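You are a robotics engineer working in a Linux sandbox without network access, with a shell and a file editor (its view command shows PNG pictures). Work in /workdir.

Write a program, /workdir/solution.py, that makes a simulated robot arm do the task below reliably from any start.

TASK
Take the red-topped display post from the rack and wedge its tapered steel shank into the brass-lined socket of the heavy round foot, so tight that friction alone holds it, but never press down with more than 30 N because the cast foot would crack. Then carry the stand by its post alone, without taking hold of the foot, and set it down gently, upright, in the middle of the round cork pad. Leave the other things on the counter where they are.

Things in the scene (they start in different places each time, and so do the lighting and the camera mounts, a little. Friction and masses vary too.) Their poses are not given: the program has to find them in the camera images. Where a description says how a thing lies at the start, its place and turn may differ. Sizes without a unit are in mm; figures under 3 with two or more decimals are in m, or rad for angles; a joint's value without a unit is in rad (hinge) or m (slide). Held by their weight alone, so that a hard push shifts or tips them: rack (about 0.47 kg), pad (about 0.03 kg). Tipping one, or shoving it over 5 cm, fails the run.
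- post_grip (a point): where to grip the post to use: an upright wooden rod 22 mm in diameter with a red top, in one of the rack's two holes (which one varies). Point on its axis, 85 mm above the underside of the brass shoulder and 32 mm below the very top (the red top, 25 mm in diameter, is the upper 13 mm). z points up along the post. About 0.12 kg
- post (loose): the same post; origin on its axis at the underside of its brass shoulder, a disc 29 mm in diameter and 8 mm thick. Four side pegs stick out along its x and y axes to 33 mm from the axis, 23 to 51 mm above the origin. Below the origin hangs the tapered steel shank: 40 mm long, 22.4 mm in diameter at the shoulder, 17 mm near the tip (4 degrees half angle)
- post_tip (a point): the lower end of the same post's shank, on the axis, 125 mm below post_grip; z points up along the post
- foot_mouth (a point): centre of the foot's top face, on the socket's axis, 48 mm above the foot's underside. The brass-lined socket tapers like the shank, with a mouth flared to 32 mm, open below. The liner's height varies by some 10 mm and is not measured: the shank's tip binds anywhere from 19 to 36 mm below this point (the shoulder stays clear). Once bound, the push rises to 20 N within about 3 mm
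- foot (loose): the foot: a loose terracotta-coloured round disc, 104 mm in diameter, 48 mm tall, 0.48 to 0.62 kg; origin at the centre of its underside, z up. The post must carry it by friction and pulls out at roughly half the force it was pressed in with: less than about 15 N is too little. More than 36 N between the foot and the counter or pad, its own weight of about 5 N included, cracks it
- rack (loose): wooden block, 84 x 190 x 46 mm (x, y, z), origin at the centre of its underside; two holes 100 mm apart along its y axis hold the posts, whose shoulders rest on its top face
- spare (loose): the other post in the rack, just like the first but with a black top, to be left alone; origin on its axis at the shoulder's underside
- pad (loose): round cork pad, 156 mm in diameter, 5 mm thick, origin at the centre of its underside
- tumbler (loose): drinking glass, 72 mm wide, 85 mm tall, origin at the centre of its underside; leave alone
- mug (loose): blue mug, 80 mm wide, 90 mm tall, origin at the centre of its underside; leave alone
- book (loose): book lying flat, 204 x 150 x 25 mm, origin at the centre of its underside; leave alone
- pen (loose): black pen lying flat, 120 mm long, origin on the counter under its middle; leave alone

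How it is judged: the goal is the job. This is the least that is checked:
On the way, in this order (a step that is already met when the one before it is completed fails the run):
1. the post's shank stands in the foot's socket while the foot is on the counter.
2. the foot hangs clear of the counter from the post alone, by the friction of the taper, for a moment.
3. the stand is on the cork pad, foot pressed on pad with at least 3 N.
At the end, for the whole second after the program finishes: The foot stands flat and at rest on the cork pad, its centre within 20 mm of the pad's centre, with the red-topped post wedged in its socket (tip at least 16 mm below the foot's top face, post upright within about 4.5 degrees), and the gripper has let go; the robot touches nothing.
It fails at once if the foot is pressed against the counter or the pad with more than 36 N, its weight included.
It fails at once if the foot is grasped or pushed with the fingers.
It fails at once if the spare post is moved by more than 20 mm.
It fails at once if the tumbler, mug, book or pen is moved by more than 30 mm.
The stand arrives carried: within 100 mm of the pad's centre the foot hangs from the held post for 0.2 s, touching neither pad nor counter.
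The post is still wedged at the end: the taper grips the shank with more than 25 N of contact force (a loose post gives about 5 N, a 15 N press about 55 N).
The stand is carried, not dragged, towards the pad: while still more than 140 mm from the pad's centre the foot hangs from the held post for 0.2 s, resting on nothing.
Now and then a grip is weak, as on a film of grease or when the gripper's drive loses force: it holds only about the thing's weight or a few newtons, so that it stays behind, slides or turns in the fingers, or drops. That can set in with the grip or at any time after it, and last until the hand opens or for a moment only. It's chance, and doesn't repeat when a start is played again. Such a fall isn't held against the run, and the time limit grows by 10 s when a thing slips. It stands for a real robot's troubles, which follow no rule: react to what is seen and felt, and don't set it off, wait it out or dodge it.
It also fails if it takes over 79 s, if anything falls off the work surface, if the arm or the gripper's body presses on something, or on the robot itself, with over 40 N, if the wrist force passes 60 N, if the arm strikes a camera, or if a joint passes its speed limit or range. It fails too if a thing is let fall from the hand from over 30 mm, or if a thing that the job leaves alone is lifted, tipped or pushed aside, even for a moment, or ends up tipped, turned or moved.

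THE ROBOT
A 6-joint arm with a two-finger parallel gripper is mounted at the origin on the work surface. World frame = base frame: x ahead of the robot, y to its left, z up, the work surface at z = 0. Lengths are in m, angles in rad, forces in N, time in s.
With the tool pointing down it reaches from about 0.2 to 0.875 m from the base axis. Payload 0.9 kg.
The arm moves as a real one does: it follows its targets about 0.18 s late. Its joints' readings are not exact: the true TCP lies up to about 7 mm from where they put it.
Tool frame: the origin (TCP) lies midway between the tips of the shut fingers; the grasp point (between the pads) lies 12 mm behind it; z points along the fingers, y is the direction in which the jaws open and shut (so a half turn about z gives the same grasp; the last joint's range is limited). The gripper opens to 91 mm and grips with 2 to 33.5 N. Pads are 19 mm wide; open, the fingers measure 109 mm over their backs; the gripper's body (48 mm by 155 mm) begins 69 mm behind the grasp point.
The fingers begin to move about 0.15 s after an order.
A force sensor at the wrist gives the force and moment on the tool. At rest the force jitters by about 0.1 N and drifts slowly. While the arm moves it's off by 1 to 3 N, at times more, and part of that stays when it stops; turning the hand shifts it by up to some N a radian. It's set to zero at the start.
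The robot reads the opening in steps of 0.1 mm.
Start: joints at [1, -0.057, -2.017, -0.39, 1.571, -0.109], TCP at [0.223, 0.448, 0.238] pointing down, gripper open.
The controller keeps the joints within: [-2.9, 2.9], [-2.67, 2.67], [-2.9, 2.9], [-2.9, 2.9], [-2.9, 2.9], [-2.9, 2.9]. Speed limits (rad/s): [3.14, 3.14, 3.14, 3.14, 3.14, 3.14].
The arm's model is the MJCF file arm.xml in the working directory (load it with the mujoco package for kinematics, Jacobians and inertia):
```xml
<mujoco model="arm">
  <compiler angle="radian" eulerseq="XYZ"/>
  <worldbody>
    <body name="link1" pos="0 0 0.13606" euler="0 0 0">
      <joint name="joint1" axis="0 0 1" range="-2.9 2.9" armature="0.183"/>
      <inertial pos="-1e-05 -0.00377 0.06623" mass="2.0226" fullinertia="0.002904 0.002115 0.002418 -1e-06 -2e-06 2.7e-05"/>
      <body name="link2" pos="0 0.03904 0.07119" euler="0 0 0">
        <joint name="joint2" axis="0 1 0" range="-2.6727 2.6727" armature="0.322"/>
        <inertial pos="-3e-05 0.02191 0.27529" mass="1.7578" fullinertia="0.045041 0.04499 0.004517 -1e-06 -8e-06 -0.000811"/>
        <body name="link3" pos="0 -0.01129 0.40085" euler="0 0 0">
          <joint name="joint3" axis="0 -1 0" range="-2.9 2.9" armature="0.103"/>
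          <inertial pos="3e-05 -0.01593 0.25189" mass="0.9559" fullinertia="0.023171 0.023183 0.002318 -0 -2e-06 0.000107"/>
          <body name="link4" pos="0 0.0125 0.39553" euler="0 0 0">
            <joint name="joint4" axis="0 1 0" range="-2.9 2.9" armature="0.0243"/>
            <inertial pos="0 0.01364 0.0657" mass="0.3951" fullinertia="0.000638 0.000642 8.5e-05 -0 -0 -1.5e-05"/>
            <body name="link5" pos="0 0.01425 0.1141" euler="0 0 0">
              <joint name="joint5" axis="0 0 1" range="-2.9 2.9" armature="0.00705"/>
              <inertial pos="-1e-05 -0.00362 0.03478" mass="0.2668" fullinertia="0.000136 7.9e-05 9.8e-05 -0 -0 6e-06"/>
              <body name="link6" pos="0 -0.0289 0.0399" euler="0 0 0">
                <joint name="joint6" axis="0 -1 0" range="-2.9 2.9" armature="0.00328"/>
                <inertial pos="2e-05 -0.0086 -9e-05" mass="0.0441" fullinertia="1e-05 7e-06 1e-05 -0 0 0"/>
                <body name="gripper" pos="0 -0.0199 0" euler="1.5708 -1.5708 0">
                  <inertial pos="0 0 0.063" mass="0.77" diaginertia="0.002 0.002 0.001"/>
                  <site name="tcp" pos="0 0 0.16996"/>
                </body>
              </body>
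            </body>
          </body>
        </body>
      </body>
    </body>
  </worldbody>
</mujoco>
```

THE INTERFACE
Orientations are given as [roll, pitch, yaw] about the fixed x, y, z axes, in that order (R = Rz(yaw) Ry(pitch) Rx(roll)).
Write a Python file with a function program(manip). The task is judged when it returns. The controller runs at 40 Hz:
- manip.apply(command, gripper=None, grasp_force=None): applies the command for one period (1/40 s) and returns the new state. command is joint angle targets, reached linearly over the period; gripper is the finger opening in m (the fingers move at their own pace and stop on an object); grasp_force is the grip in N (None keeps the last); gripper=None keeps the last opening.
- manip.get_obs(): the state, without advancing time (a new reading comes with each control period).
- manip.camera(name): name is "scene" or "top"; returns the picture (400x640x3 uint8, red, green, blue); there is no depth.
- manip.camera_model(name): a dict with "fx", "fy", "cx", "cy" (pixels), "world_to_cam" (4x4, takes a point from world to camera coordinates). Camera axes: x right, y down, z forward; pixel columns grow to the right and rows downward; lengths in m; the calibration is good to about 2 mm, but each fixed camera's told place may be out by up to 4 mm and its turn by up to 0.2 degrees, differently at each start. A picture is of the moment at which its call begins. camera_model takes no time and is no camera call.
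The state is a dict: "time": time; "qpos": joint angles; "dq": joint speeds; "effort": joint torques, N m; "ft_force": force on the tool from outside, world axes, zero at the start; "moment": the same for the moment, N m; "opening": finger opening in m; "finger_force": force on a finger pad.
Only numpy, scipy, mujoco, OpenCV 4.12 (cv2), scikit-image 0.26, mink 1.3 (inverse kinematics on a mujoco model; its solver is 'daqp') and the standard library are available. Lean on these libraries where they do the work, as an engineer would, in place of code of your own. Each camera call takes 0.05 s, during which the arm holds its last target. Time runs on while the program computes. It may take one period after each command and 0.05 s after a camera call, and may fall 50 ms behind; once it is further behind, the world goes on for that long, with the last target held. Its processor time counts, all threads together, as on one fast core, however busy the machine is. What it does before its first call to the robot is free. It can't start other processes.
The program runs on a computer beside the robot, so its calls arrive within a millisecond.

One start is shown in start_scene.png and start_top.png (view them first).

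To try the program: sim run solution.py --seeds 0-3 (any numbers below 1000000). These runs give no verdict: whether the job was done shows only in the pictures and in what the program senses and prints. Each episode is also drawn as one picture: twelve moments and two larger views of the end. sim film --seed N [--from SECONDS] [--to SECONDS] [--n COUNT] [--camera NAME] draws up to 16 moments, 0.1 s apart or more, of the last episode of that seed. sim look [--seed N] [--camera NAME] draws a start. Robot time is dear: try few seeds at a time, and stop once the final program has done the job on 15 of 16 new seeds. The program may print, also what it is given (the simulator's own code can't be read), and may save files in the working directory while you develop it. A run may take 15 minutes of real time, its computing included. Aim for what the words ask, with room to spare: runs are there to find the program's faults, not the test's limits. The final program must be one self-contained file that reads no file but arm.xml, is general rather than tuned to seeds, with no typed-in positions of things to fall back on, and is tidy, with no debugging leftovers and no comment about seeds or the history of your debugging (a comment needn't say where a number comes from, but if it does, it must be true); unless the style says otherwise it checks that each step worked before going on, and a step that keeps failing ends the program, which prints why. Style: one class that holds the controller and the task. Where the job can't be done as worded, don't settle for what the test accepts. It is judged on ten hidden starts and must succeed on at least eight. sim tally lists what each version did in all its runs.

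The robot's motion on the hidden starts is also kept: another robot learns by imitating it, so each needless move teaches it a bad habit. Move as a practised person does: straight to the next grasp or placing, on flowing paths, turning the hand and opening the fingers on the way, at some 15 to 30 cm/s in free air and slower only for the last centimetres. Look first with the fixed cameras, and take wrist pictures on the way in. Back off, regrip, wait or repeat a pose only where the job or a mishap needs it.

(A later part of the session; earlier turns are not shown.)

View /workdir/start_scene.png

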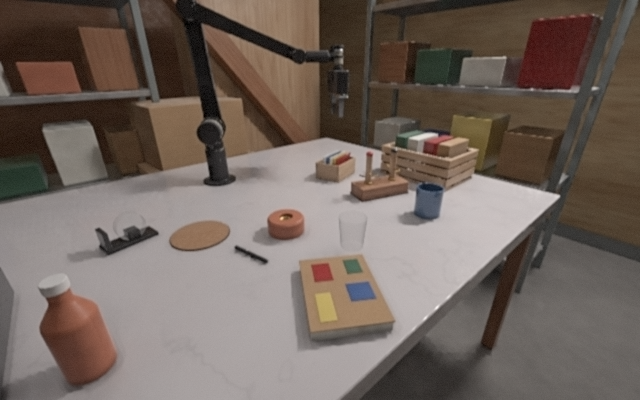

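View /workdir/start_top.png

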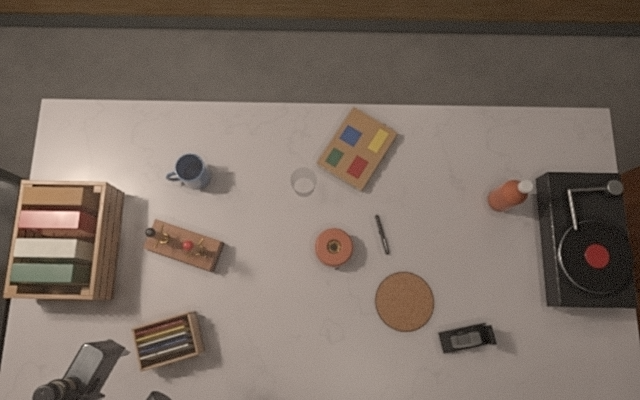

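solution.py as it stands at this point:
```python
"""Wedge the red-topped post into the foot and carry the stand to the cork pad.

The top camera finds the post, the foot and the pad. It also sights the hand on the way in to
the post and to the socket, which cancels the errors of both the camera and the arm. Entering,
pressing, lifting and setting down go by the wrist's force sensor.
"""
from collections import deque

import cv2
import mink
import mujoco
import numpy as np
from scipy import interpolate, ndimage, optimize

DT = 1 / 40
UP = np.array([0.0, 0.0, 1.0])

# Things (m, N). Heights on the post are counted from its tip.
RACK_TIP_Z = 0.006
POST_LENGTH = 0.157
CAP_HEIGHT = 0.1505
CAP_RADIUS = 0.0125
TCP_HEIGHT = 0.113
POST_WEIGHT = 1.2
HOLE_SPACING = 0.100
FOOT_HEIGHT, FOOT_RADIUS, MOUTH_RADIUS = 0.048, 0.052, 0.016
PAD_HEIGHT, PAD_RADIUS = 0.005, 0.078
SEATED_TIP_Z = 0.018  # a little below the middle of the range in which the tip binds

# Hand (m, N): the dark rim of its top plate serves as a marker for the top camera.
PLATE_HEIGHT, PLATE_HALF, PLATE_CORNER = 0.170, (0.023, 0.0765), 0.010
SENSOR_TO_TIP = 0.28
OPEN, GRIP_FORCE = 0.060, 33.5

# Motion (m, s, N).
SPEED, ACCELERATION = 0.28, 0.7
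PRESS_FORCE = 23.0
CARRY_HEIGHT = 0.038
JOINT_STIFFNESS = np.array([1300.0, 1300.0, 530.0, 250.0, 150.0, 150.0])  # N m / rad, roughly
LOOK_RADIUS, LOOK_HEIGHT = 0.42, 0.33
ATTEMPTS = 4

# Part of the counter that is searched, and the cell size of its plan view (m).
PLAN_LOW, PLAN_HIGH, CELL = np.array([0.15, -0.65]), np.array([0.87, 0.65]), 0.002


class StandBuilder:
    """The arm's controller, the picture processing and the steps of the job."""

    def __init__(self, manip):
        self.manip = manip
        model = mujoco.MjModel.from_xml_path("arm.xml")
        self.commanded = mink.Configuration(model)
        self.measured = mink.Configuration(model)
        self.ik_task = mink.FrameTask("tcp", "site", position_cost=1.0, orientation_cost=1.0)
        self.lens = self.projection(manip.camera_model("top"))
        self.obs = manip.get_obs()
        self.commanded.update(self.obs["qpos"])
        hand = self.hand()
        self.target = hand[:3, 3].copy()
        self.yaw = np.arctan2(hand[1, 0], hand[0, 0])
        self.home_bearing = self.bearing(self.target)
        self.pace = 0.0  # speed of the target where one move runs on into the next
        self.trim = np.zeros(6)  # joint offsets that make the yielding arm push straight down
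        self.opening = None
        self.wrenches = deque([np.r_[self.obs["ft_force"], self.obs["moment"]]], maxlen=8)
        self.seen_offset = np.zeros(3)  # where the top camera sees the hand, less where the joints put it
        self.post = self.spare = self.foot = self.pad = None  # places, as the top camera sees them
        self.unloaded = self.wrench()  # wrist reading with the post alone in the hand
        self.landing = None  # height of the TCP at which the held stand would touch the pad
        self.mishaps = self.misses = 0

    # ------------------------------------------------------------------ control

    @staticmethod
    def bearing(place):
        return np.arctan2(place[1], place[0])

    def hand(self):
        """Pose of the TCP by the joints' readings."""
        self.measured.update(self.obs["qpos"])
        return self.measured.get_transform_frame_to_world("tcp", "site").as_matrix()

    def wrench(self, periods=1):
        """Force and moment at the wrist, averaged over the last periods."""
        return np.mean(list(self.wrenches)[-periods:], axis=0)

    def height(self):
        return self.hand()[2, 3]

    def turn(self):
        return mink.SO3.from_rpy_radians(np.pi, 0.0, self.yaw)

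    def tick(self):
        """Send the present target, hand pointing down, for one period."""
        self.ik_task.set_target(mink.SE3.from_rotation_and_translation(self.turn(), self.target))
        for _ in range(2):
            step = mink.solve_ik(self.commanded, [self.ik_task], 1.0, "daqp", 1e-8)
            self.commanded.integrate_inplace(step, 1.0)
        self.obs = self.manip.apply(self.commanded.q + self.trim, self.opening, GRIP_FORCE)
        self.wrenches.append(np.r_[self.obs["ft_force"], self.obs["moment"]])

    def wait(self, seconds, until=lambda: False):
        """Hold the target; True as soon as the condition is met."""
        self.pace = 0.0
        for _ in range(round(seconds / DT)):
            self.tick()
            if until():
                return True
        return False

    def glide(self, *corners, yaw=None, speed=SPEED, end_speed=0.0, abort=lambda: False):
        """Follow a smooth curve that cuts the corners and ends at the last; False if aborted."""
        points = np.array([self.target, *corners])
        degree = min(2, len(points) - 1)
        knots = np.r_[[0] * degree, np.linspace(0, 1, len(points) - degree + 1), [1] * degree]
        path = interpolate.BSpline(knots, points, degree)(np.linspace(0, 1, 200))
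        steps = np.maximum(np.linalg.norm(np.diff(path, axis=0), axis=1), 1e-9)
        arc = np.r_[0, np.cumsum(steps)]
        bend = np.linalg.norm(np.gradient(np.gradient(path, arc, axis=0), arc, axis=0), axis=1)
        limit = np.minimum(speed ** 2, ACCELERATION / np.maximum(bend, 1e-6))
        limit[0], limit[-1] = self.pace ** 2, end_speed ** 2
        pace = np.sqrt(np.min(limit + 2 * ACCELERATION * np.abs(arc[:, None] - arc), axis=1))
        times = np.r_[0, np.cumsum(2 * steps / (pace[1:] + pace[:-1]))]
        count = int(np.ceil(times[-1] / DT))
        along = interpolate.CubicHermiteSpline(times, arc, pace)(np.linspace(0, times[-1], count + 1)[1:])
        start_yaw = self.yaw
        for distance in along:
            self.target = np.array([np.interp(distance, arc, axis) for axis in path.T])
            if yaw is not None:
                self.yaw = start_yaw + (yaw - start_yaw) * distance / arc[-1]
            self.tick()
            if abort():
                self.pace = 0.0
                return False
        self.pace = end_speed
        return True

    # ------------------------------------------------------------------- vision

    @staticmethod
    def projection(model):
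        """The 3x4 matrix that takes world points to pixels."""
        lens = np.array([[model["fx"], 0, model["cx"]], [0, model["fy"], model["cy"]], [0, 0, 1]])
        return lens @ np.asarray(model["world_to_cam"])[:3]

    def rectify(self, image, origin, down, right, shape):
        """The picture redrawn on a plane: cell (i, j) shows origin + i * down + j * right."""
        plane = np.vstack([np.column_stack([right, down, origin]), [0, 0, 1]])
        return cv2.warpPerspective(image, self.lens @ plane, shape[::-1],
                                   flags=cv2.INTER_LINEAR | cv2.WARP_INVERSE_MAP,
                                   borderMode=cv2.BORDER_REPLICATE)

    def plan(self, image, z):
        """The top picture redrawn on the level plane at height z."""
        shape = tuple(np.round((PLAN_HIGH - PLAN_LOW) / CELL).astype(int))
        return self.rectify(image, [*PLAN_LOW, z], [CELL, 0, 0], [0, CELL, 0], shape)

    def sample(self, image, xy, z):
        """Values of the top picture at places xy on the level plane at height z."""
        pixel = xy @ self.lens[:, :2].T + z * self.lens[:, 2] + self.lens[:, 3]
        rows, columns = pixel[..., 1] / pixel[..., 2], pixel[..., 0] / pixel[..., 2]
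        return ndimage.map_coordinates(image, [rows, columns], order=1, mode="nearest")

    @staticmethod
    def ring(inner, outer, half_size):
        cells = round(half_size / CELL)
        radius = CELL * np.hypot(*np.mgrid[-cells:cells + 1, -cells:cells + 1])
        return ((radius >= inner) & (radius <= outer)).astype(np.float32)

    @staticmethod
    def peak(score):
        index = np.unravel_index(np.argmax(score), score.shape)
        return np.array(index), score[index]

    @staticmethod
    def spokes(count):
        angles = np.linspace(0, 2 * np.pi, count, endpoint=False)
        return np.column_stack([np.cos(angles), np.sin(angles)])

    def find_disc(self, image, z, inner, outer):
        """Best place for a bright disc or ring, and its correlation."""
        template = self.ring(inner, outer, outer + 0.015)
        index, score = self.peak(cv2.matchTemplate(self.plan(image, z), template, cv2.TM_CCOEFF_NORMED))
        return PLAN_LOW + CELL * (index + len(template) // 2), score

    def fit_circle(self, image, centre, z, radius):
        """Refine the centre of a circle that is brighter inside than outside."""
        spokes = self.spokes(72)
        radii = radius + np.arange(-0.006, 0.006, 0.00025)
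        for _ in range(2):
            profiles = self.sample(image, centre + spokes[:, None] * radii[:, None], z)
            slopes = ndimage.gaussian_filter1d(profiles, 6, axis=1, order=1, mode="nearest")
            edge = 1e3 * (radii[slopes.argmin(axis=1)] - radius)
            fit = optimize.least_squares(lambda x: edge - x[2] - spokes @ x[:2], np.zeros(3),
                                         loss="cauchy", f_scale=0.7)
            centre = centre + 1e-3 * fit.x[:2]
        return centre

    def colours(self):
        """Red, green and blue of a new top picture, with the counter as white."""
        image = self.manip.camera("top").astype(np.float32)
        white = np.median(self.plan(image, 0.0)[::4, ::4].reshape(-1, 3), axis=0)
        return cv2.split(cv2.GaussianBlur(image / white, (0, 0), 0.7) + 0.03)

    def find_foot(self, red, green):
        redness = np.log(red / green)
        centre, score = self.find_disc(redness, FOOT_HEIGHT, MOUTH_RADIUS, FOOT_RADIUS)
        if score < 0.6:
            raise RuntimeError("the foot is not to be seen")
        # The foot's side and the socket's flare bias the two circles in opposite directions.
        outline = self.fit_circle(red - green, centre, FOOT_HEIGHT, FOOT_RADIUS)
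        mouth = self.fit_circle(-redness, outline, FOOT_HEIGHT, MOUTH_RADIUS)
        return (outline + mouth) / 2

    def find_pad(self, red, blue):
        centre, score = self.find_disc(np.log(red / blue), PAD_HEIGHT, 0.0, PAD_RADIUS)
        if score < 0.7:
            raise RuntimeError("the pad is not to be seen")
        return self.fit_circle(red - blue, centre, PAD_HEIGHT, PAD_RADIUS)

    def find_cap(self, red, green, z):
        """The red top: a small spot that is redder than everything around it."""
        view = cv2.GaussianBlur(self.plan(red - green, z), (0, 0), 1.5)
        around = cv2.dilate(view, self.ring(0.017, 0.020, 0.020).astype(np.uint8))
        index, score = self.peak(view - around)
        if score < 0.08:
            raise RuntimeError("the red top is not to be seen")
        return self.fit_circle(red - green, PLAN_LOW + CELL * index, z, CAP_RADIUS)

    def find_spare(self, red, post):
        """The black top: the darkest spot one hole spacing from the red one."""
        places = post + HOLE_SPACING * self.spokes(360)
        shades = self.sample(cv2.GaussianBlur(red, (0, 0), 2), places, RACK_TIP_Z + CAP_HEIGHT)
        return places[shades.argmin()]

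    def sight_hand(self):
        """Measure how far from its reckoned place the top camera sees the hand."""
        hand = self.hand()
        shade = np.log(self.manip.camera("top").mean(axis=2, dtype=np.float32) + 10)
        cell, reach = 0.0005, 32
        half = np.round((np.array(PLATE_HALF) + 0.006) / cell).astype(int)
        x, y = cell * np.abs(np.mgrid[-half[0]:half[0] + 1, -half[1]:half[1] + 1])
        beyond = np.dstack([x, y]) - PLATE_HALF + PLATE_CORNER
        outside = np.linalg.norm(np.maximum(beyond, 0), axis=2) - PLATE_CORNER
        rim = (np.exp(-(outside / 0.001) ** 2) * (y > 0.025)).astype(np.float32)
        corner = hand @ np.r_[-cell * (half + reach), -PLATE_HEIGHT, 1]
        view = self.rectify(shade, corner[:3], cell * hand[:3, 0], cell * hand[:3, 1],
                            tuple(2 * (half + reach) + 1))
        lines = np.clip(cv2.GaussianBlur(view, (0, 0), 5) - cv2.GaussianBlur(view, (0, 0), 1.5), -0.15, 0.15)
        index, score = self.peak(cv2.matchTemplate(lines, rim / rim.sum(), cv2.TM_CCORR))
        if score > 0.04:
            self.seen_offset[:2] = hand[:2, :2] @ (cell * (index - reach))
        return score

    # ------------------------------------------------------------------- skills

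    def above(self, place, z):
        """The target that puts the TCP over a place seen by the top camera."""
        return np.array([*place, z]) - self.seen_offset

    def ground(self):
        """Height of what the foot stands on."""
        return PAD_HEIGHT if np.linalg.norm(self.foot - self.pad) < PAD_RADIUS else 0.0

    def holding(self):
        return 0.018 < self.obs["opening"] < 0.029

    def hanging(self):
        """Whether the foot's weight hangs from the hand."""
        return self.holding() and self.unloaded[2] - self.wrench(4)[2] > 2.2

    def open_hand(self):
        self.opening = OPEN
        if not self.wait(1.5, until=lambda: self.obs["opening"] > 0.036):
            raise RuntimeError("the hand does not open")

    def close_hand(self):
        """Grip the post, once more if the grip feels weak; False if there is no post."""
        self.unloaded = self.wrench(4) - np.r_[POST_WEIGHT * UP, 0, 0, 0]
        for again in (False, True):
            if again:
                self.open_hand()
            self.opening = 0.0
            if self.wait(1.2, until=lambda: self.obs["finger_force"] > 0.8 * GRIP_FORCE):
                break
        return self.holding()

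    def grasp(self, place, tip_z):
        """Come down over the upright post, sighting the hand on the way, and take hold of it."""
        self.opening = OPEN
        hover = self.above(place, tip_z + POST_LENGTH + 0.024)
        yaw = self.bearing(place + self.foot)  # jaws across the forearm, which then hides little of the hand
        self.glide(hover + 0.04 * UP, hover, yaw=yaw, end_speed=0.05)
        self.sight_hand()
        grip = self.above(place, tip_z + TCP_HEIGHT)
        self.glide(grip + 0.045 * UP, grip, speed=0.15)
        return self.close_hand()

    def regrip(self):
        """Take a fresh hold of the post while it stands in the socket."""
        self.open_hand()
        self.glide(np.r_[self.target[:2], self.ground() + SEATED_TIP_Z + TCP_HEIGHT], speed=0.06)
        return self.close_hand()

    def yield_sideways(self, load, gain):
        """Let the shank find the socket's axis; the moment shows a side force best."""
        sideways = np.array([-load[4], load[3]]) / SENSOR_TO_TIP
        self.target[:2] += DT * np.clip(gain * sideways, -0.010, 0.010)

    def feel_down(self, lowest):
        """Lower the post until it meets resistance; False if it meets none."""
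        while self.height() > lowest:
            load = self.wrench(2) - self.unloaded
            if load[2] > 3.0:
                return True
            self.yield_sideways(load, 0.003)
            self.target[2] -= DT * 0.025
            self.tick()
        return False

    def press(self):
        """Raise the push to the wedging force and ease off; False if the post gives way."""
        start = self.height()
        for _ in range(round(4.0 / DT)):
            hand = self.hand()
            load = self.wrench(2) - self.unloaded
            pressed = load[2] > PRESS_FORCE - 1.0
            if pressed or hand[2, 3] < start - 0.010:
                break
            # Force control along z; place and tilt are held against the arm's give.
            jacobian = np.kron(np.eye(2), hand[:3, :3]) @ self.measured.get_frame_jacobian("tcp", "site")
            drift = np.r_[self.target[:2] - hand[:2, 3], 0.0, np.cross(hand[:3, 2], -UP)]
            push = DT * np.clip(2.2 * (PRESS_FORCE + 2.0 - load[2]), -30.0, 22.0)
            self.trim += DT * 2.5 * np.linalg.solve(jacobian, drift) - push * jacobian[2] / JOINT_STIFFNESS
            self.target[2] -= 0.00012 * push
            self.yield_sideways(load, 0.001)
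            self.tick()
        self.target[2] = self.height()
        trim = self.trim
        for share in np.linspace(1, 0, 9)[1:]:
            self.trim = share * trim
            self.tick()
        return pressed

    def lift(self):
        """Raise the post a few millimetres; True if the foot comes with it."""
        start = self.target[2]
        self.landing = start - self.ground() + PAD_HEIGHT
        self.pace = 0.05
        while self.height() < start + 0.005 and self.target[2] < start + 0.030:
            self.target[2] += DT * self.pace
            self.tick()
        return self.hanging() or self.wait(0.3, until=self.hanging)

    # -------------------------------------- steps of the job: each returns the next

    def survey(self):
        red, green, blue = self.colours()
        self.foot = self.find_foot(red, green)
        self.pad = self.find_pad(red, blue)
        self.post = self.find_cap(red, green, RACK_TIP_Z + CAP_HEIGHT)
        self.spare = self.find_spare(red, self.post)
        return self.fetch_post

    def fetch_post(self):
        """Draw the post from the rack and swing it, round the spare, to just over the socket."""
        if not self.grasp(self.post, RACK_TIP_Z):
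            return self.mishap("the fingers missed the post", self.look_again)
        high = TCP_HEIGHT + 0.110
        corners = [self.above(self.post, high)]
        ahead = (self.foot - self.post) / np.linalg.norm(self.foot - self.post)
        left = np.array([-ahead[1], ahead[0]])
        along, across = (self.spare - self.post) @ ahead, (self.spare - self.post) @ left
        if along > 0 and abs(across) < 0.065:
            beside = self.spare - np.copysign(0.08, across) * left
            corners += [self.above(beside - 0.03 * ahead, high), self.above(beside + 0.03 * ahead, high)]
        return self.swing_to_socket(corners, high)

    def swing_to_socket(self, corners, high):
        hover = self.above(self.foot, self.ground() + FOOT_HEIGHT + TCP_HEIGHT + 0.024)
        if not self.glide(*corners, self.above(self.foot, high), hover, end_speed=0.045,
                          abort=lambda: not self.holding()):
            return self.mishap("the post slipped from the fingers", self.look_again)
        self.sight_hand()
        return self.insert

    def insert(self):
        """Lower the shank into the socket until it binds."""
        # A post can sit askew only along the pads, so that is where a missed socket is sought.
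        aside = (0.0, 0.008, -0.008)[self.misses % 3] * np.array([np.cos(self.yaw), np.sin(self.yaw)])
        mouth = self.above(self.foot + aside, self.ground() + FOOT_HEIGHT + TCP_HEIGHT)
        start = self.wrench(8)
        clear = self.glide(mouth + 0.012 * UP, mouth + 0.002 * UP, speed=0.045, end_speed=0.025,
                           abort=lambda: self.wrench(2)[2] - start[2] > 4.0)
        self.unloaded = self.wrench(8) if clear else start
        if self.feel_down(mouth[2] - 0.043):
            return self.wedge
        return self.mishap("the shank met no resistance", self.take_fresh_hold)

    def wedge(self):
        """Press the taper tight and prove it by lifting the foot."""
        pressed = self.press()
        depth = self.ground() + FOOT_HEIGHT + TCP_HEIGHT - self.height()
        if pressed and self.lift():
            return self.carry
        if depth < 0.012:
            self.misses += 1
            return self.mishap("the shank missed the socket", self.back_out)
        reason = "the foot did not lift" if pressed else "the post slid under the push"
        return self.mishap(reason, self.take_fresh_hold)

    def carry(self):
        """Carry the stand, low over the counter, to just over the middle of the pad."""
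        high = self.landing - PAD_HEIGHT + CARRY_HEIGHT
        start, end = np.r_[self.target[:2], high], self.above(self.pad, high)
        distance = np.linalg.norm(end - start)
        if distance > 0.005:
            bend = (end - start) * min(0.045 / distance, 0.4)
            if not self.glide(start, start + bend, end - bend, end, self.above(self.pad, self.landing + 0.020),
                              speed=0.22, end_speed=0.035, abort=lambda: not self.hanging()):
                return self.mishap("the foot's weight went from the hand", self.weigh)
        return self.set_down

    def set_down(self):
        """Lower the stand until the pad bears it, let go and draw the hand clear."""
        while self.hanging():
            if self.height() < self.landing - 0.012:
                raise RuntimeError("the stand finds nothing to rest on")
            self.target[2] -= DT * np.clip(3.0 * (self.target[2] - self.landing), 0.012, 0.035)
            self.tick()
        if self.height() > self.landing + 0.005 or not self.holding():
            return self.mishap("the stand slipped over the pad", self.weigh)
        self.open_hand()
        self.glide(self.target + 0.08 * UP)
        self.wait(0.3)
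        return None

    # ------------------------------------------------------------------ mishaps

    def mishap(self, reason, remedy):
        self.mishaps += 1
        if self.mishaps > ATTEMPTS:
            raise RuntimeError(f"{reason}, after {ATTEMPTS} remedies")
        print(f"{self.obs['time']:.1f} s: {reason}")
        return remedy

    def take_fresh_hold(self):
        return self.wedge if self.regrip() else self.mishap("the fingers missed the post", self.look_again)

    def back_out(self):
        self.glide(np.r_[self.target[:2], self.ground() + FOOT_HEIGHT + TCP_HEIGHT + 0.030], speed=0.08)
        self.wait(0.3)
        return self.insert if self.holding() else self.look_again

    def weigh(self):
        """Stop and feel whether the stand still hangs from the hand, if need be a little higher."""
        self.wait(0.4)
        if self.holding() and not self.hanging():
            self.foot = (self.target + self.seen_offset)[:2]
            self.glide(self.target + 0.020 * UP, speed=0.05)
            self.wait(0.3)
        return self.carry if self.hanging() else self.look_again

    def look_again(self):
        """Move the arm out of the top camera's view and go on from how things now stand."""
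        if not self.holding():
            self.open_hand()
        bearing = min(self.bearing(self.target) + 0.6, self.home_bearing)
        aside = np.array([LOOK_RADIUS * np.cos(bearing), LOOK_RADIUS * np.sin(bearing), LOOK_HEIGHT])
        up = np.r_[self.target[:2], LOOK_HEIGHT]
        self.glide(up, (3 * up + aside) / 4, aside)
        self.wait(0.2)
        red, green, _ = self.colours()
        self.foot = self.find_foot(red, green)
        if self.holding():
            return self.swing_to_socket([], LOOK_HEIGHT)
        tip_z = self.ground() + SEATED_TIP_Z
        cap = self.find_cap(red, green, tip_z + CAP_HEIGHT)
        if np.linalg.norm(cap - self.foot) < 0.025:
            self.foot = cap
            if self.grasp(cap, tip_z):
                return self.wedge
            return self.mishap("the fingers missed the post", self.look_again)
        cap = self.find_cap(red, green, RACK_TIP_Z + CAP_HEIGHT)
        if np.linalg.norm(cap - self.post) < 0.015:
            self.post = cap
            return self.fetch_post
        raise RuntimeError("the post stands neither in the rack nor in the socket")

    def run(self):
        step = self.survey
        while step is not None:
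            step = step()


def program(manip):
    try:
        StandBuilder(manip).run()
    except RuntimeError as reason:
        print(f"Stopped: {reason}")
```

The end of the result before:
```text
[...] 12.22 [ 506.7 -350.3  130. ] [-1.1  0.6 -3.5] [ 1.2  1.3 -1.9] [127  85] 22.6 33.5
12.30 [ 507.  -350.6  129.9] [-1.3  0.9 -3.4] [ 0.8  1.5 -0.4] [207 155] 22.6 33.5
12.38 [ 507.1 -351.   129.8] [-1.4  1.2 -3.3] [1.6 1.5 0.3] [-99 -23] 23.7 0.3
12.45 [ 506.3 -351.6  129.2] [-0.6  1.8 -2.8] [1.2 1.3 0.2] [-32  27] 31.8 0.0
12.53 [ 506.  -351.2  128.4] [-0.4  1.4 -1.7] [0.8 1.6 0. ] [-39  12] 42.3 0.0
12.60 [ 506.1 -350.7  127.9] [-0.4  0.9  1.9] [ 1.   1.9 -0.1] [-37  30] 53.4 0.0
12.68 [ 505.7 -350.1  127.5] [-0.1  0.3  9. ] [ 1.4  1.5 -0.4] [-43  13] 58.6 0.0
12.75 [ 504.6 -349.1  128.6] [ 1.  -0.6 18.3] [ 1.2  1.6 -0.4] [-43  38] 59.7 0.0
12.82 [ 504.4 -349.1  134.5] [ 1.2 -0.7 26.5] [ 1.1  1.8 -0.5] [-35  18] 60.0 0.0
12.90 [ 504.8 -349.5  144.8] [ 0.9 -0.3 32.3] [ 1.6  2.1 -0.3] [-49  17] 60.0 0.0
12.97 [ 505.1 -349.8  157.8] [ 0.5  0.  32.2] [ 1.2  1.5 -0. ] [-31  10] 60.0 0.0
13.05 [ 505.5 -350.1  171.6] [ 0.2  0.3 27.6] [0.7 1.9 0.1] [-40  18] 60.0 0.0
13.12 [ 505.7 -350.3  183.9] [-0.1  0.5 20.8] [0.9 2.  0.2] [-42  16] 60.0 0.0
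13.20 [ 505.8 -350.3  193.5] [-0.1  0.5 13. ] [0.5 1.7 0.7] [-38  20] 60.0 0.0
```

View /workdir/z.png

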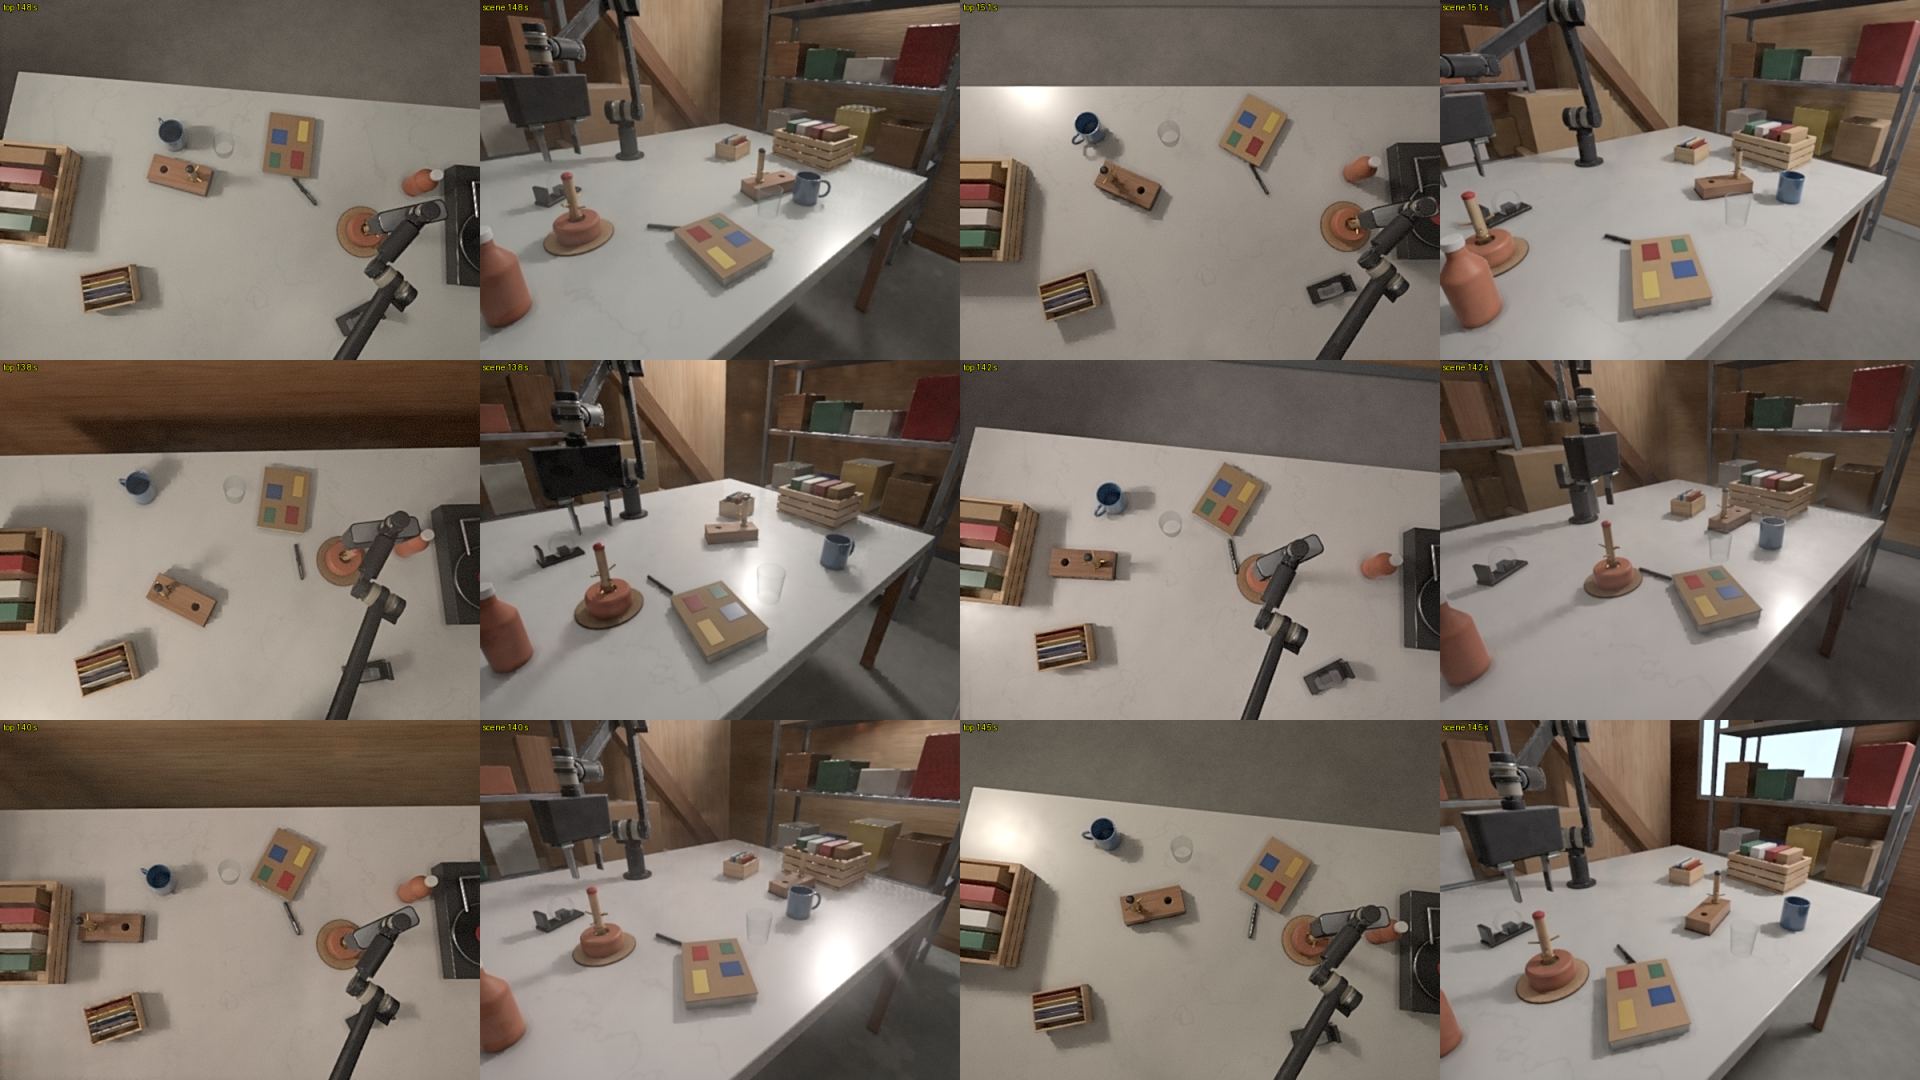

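```bash
cd /workdir; sed -i 's/mouth\[2\] - 0.043/mouth[2] - 0.045/' solution.py; cat > faults.py <<'E'
def FAULT(s,g,f):
    b=s.b; key=round(-b.pad[1]*100); t=b.obs["time"]; T={e:None for e in ()}
    st=s.__dict__.setdefault("st",dict(on=None,done=False))
    mode,phase,delay=PLAN[key]
    if st["on"] is None and s.count.get(phase):
        st.setdefault("t",t)
        if t>=st["t"]+delay:
            st["on"]=t
            if mode=="shift": b.foot=b.foot+.012*np.array([np.cos(b.yaw),np.sin(b.yaw)])
    if st["on"] is not None and not st["done"]:
        if mode=="weak":
            f=2.
            if g>.03: st["done"]=True
        if mode=="blip" and t<st["on"]+.15: f=2.
        if mode=="drop" and t<st["on"]+.7: g=max(g,.028)
    return g,f
E
cat solution.py devtail.py faults.py > dev.py; echo 'PLAN={45:("weak","carry",1.0),31:("drop","carry",.7),17:("drop","swing_to_socket",-1),30:("weak","swing_to_socket",.8),34:("weak","set_down",.1)}' >> dev.py; sed -i 's/key=round(-b.pad\[1\]\*100)/key=round(-b.pad[1]*100)/' dev.py; sim run dev.py --seeds 5-8;  sim run dev.py --seeds 10-10
```

```text
seed 5: ran (24.1 s)
  peaks (forces smoothed over 0.04 s; joint_speed as a share of its limit): {'wrist_N': 21.31, 'joint_speed': 0.22}
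  printed:
    9.3 s: the foot's weight went from the hand
    16.1 s: the post slid under the push
    19.7 s: the fingers missed the post
    Stopped the post stands neither in the rack nor in the socket
    r472449 grasp[0.0] sight_hand[2.0]0.108[-0.8  3.4] swing_to_socket[3.1] sight_hand[4.5]0.100[-0.8  3.9] feel_down[5.0]side0.9 press[6.5]True F22.5 z128 lift[7.8]True W6.7 carry[8.2] weigh[9.3] look_again[10.5] swing_to_socket[12.9] sight_hand[14.7]0.092[0.8 3.7] feel_down[15.2]side0.1 press[15.5]False F5.0 z149 regrip[16.1] open_hand[16.1]dz16.2 open_hand[18.1]dz-2.2  open_hand[19.7]dz-2.2
seed 6: ran (22.82 s)
  peaks (forces smoothed over 0.04 s; joint_speed as a share of its limit): {'wrist_N': 21.33, 'joint_speed': 0.21}
  printed:
    9.2 s: the foot's weight went from the hand
    r574306 grasp[0.0] sight_hand[1.8]0.092[-1.5  3.3] swing_to_socket[2.9] sight_hand[4.3]0.090[0.2 3. ] feel_down[4.9]side0.1 press[6.5]True F23.0 z126 lift[7.9]True W6.0 carry[8.3] weigh[9.2] look_again[10.4] open_hand[10.4]dz53.0 grasp[13.2] sight_hand[14.9]0.086[1.7 3.1] press[16.0]True F22.8 z131 lift[17.6]True W5.5 carry[18.1] set_down[19.0] open_hand[20.2]dz-0.5
seed 7: ran (20.47 s)
  peaks (forces smoothed over 0.04 s; joint_speed as a share of its limit): {'wrist_N': 21.28, 'joint_speed': 0.2}
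  printed:
    3.6 s: the post slipped from the fingers
    r532165 grasp[0.0] sight_hand[1.5]0.080[-5.2  2.7] swing_to_socket[2.6] look_again[3.6] open_hand[3.6] grasp[6.1] sight_hand[7.8]0.076[-5.1  2.9] swing_to_socket[8.9] sight_hand[11.1]0.097[-3.   2.3] feel_down[11.7]side0.6 press[13.0]True F22.4 z132 lift[14.6]True W5.7 carry[14.9] set_down[16.6] open_hand[17.9]dz-1.9
seed 8: ran (16.02 s)
  peaks (forces smoothed over 0.04 s; joint_speed as a share of its limit): {'wrist_N': 21.67, 'joint_speed': 0.18}
  printed:
    7.3 s: the post slid under the push
    r481296 grasp[0.0] sight_hand[1.6]0.099[-3.5  3.9] swing_to_socket[2.7] sight_hand[4.6]0.102[-0.8  1.8] feel_down[5.2]side0.1 press[6.6]False F5.4 z120 regrip[7.3] open_hand[7.3] press[8.3]True F22.8 z129 lift[9.9]True W5.6 carry[10.3] set_down[12.2] open_hand[13.4]dz-1.2
seed 5 drawn, picture: /workdir/pics/film_30_5.png
seed 6 drawn, picture: /workdir/pics/film_30_6.png
seed 7 drawn, picture: /workdir/pics/film_30_7.png
seed 8 drawn, picture: /workdir/pics/film_30_8.png
4 run
seed 10: ran (26.07 s)
  peaks (forces smoothed over 0.04 s; joint_speed as a share of its limit): {'wrist_N': 21.57, 'joint_speed': 0.21}
  printed:
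    11.2 s: the stand slipped over the pad
    19.4 s: the post slid under the push
    r503344 grasp[0.0] sight_hand[2.0]0.087[-4.   5.5] swing_to_socket[3.1] sight_hand[4.8]0.088[-2.1  5.1] feel_down[5.3]side0.7 press[6.9]True F23.2 z125 lift[8.3]True W5.5 carry[8.8] set_down[11.0] weigh[11.2] look_again[12.4] swing_to_socket[14.9] sight_hand[16.9]0.070[0.2 4.3] feel_down[17.4]side0.5 press[18.8]False F5.9 z127 regrip[19.4] open_hand[19.4]dz-3.1 press[20.4]True F22.4 z133 lift[21.8]True W5.4 carry[22.2] set_down[22.2] open_hand[23.5]dz-1.2
seed 10 drawn, picture: /workdir/pics/film_31_10.png
1 run
```

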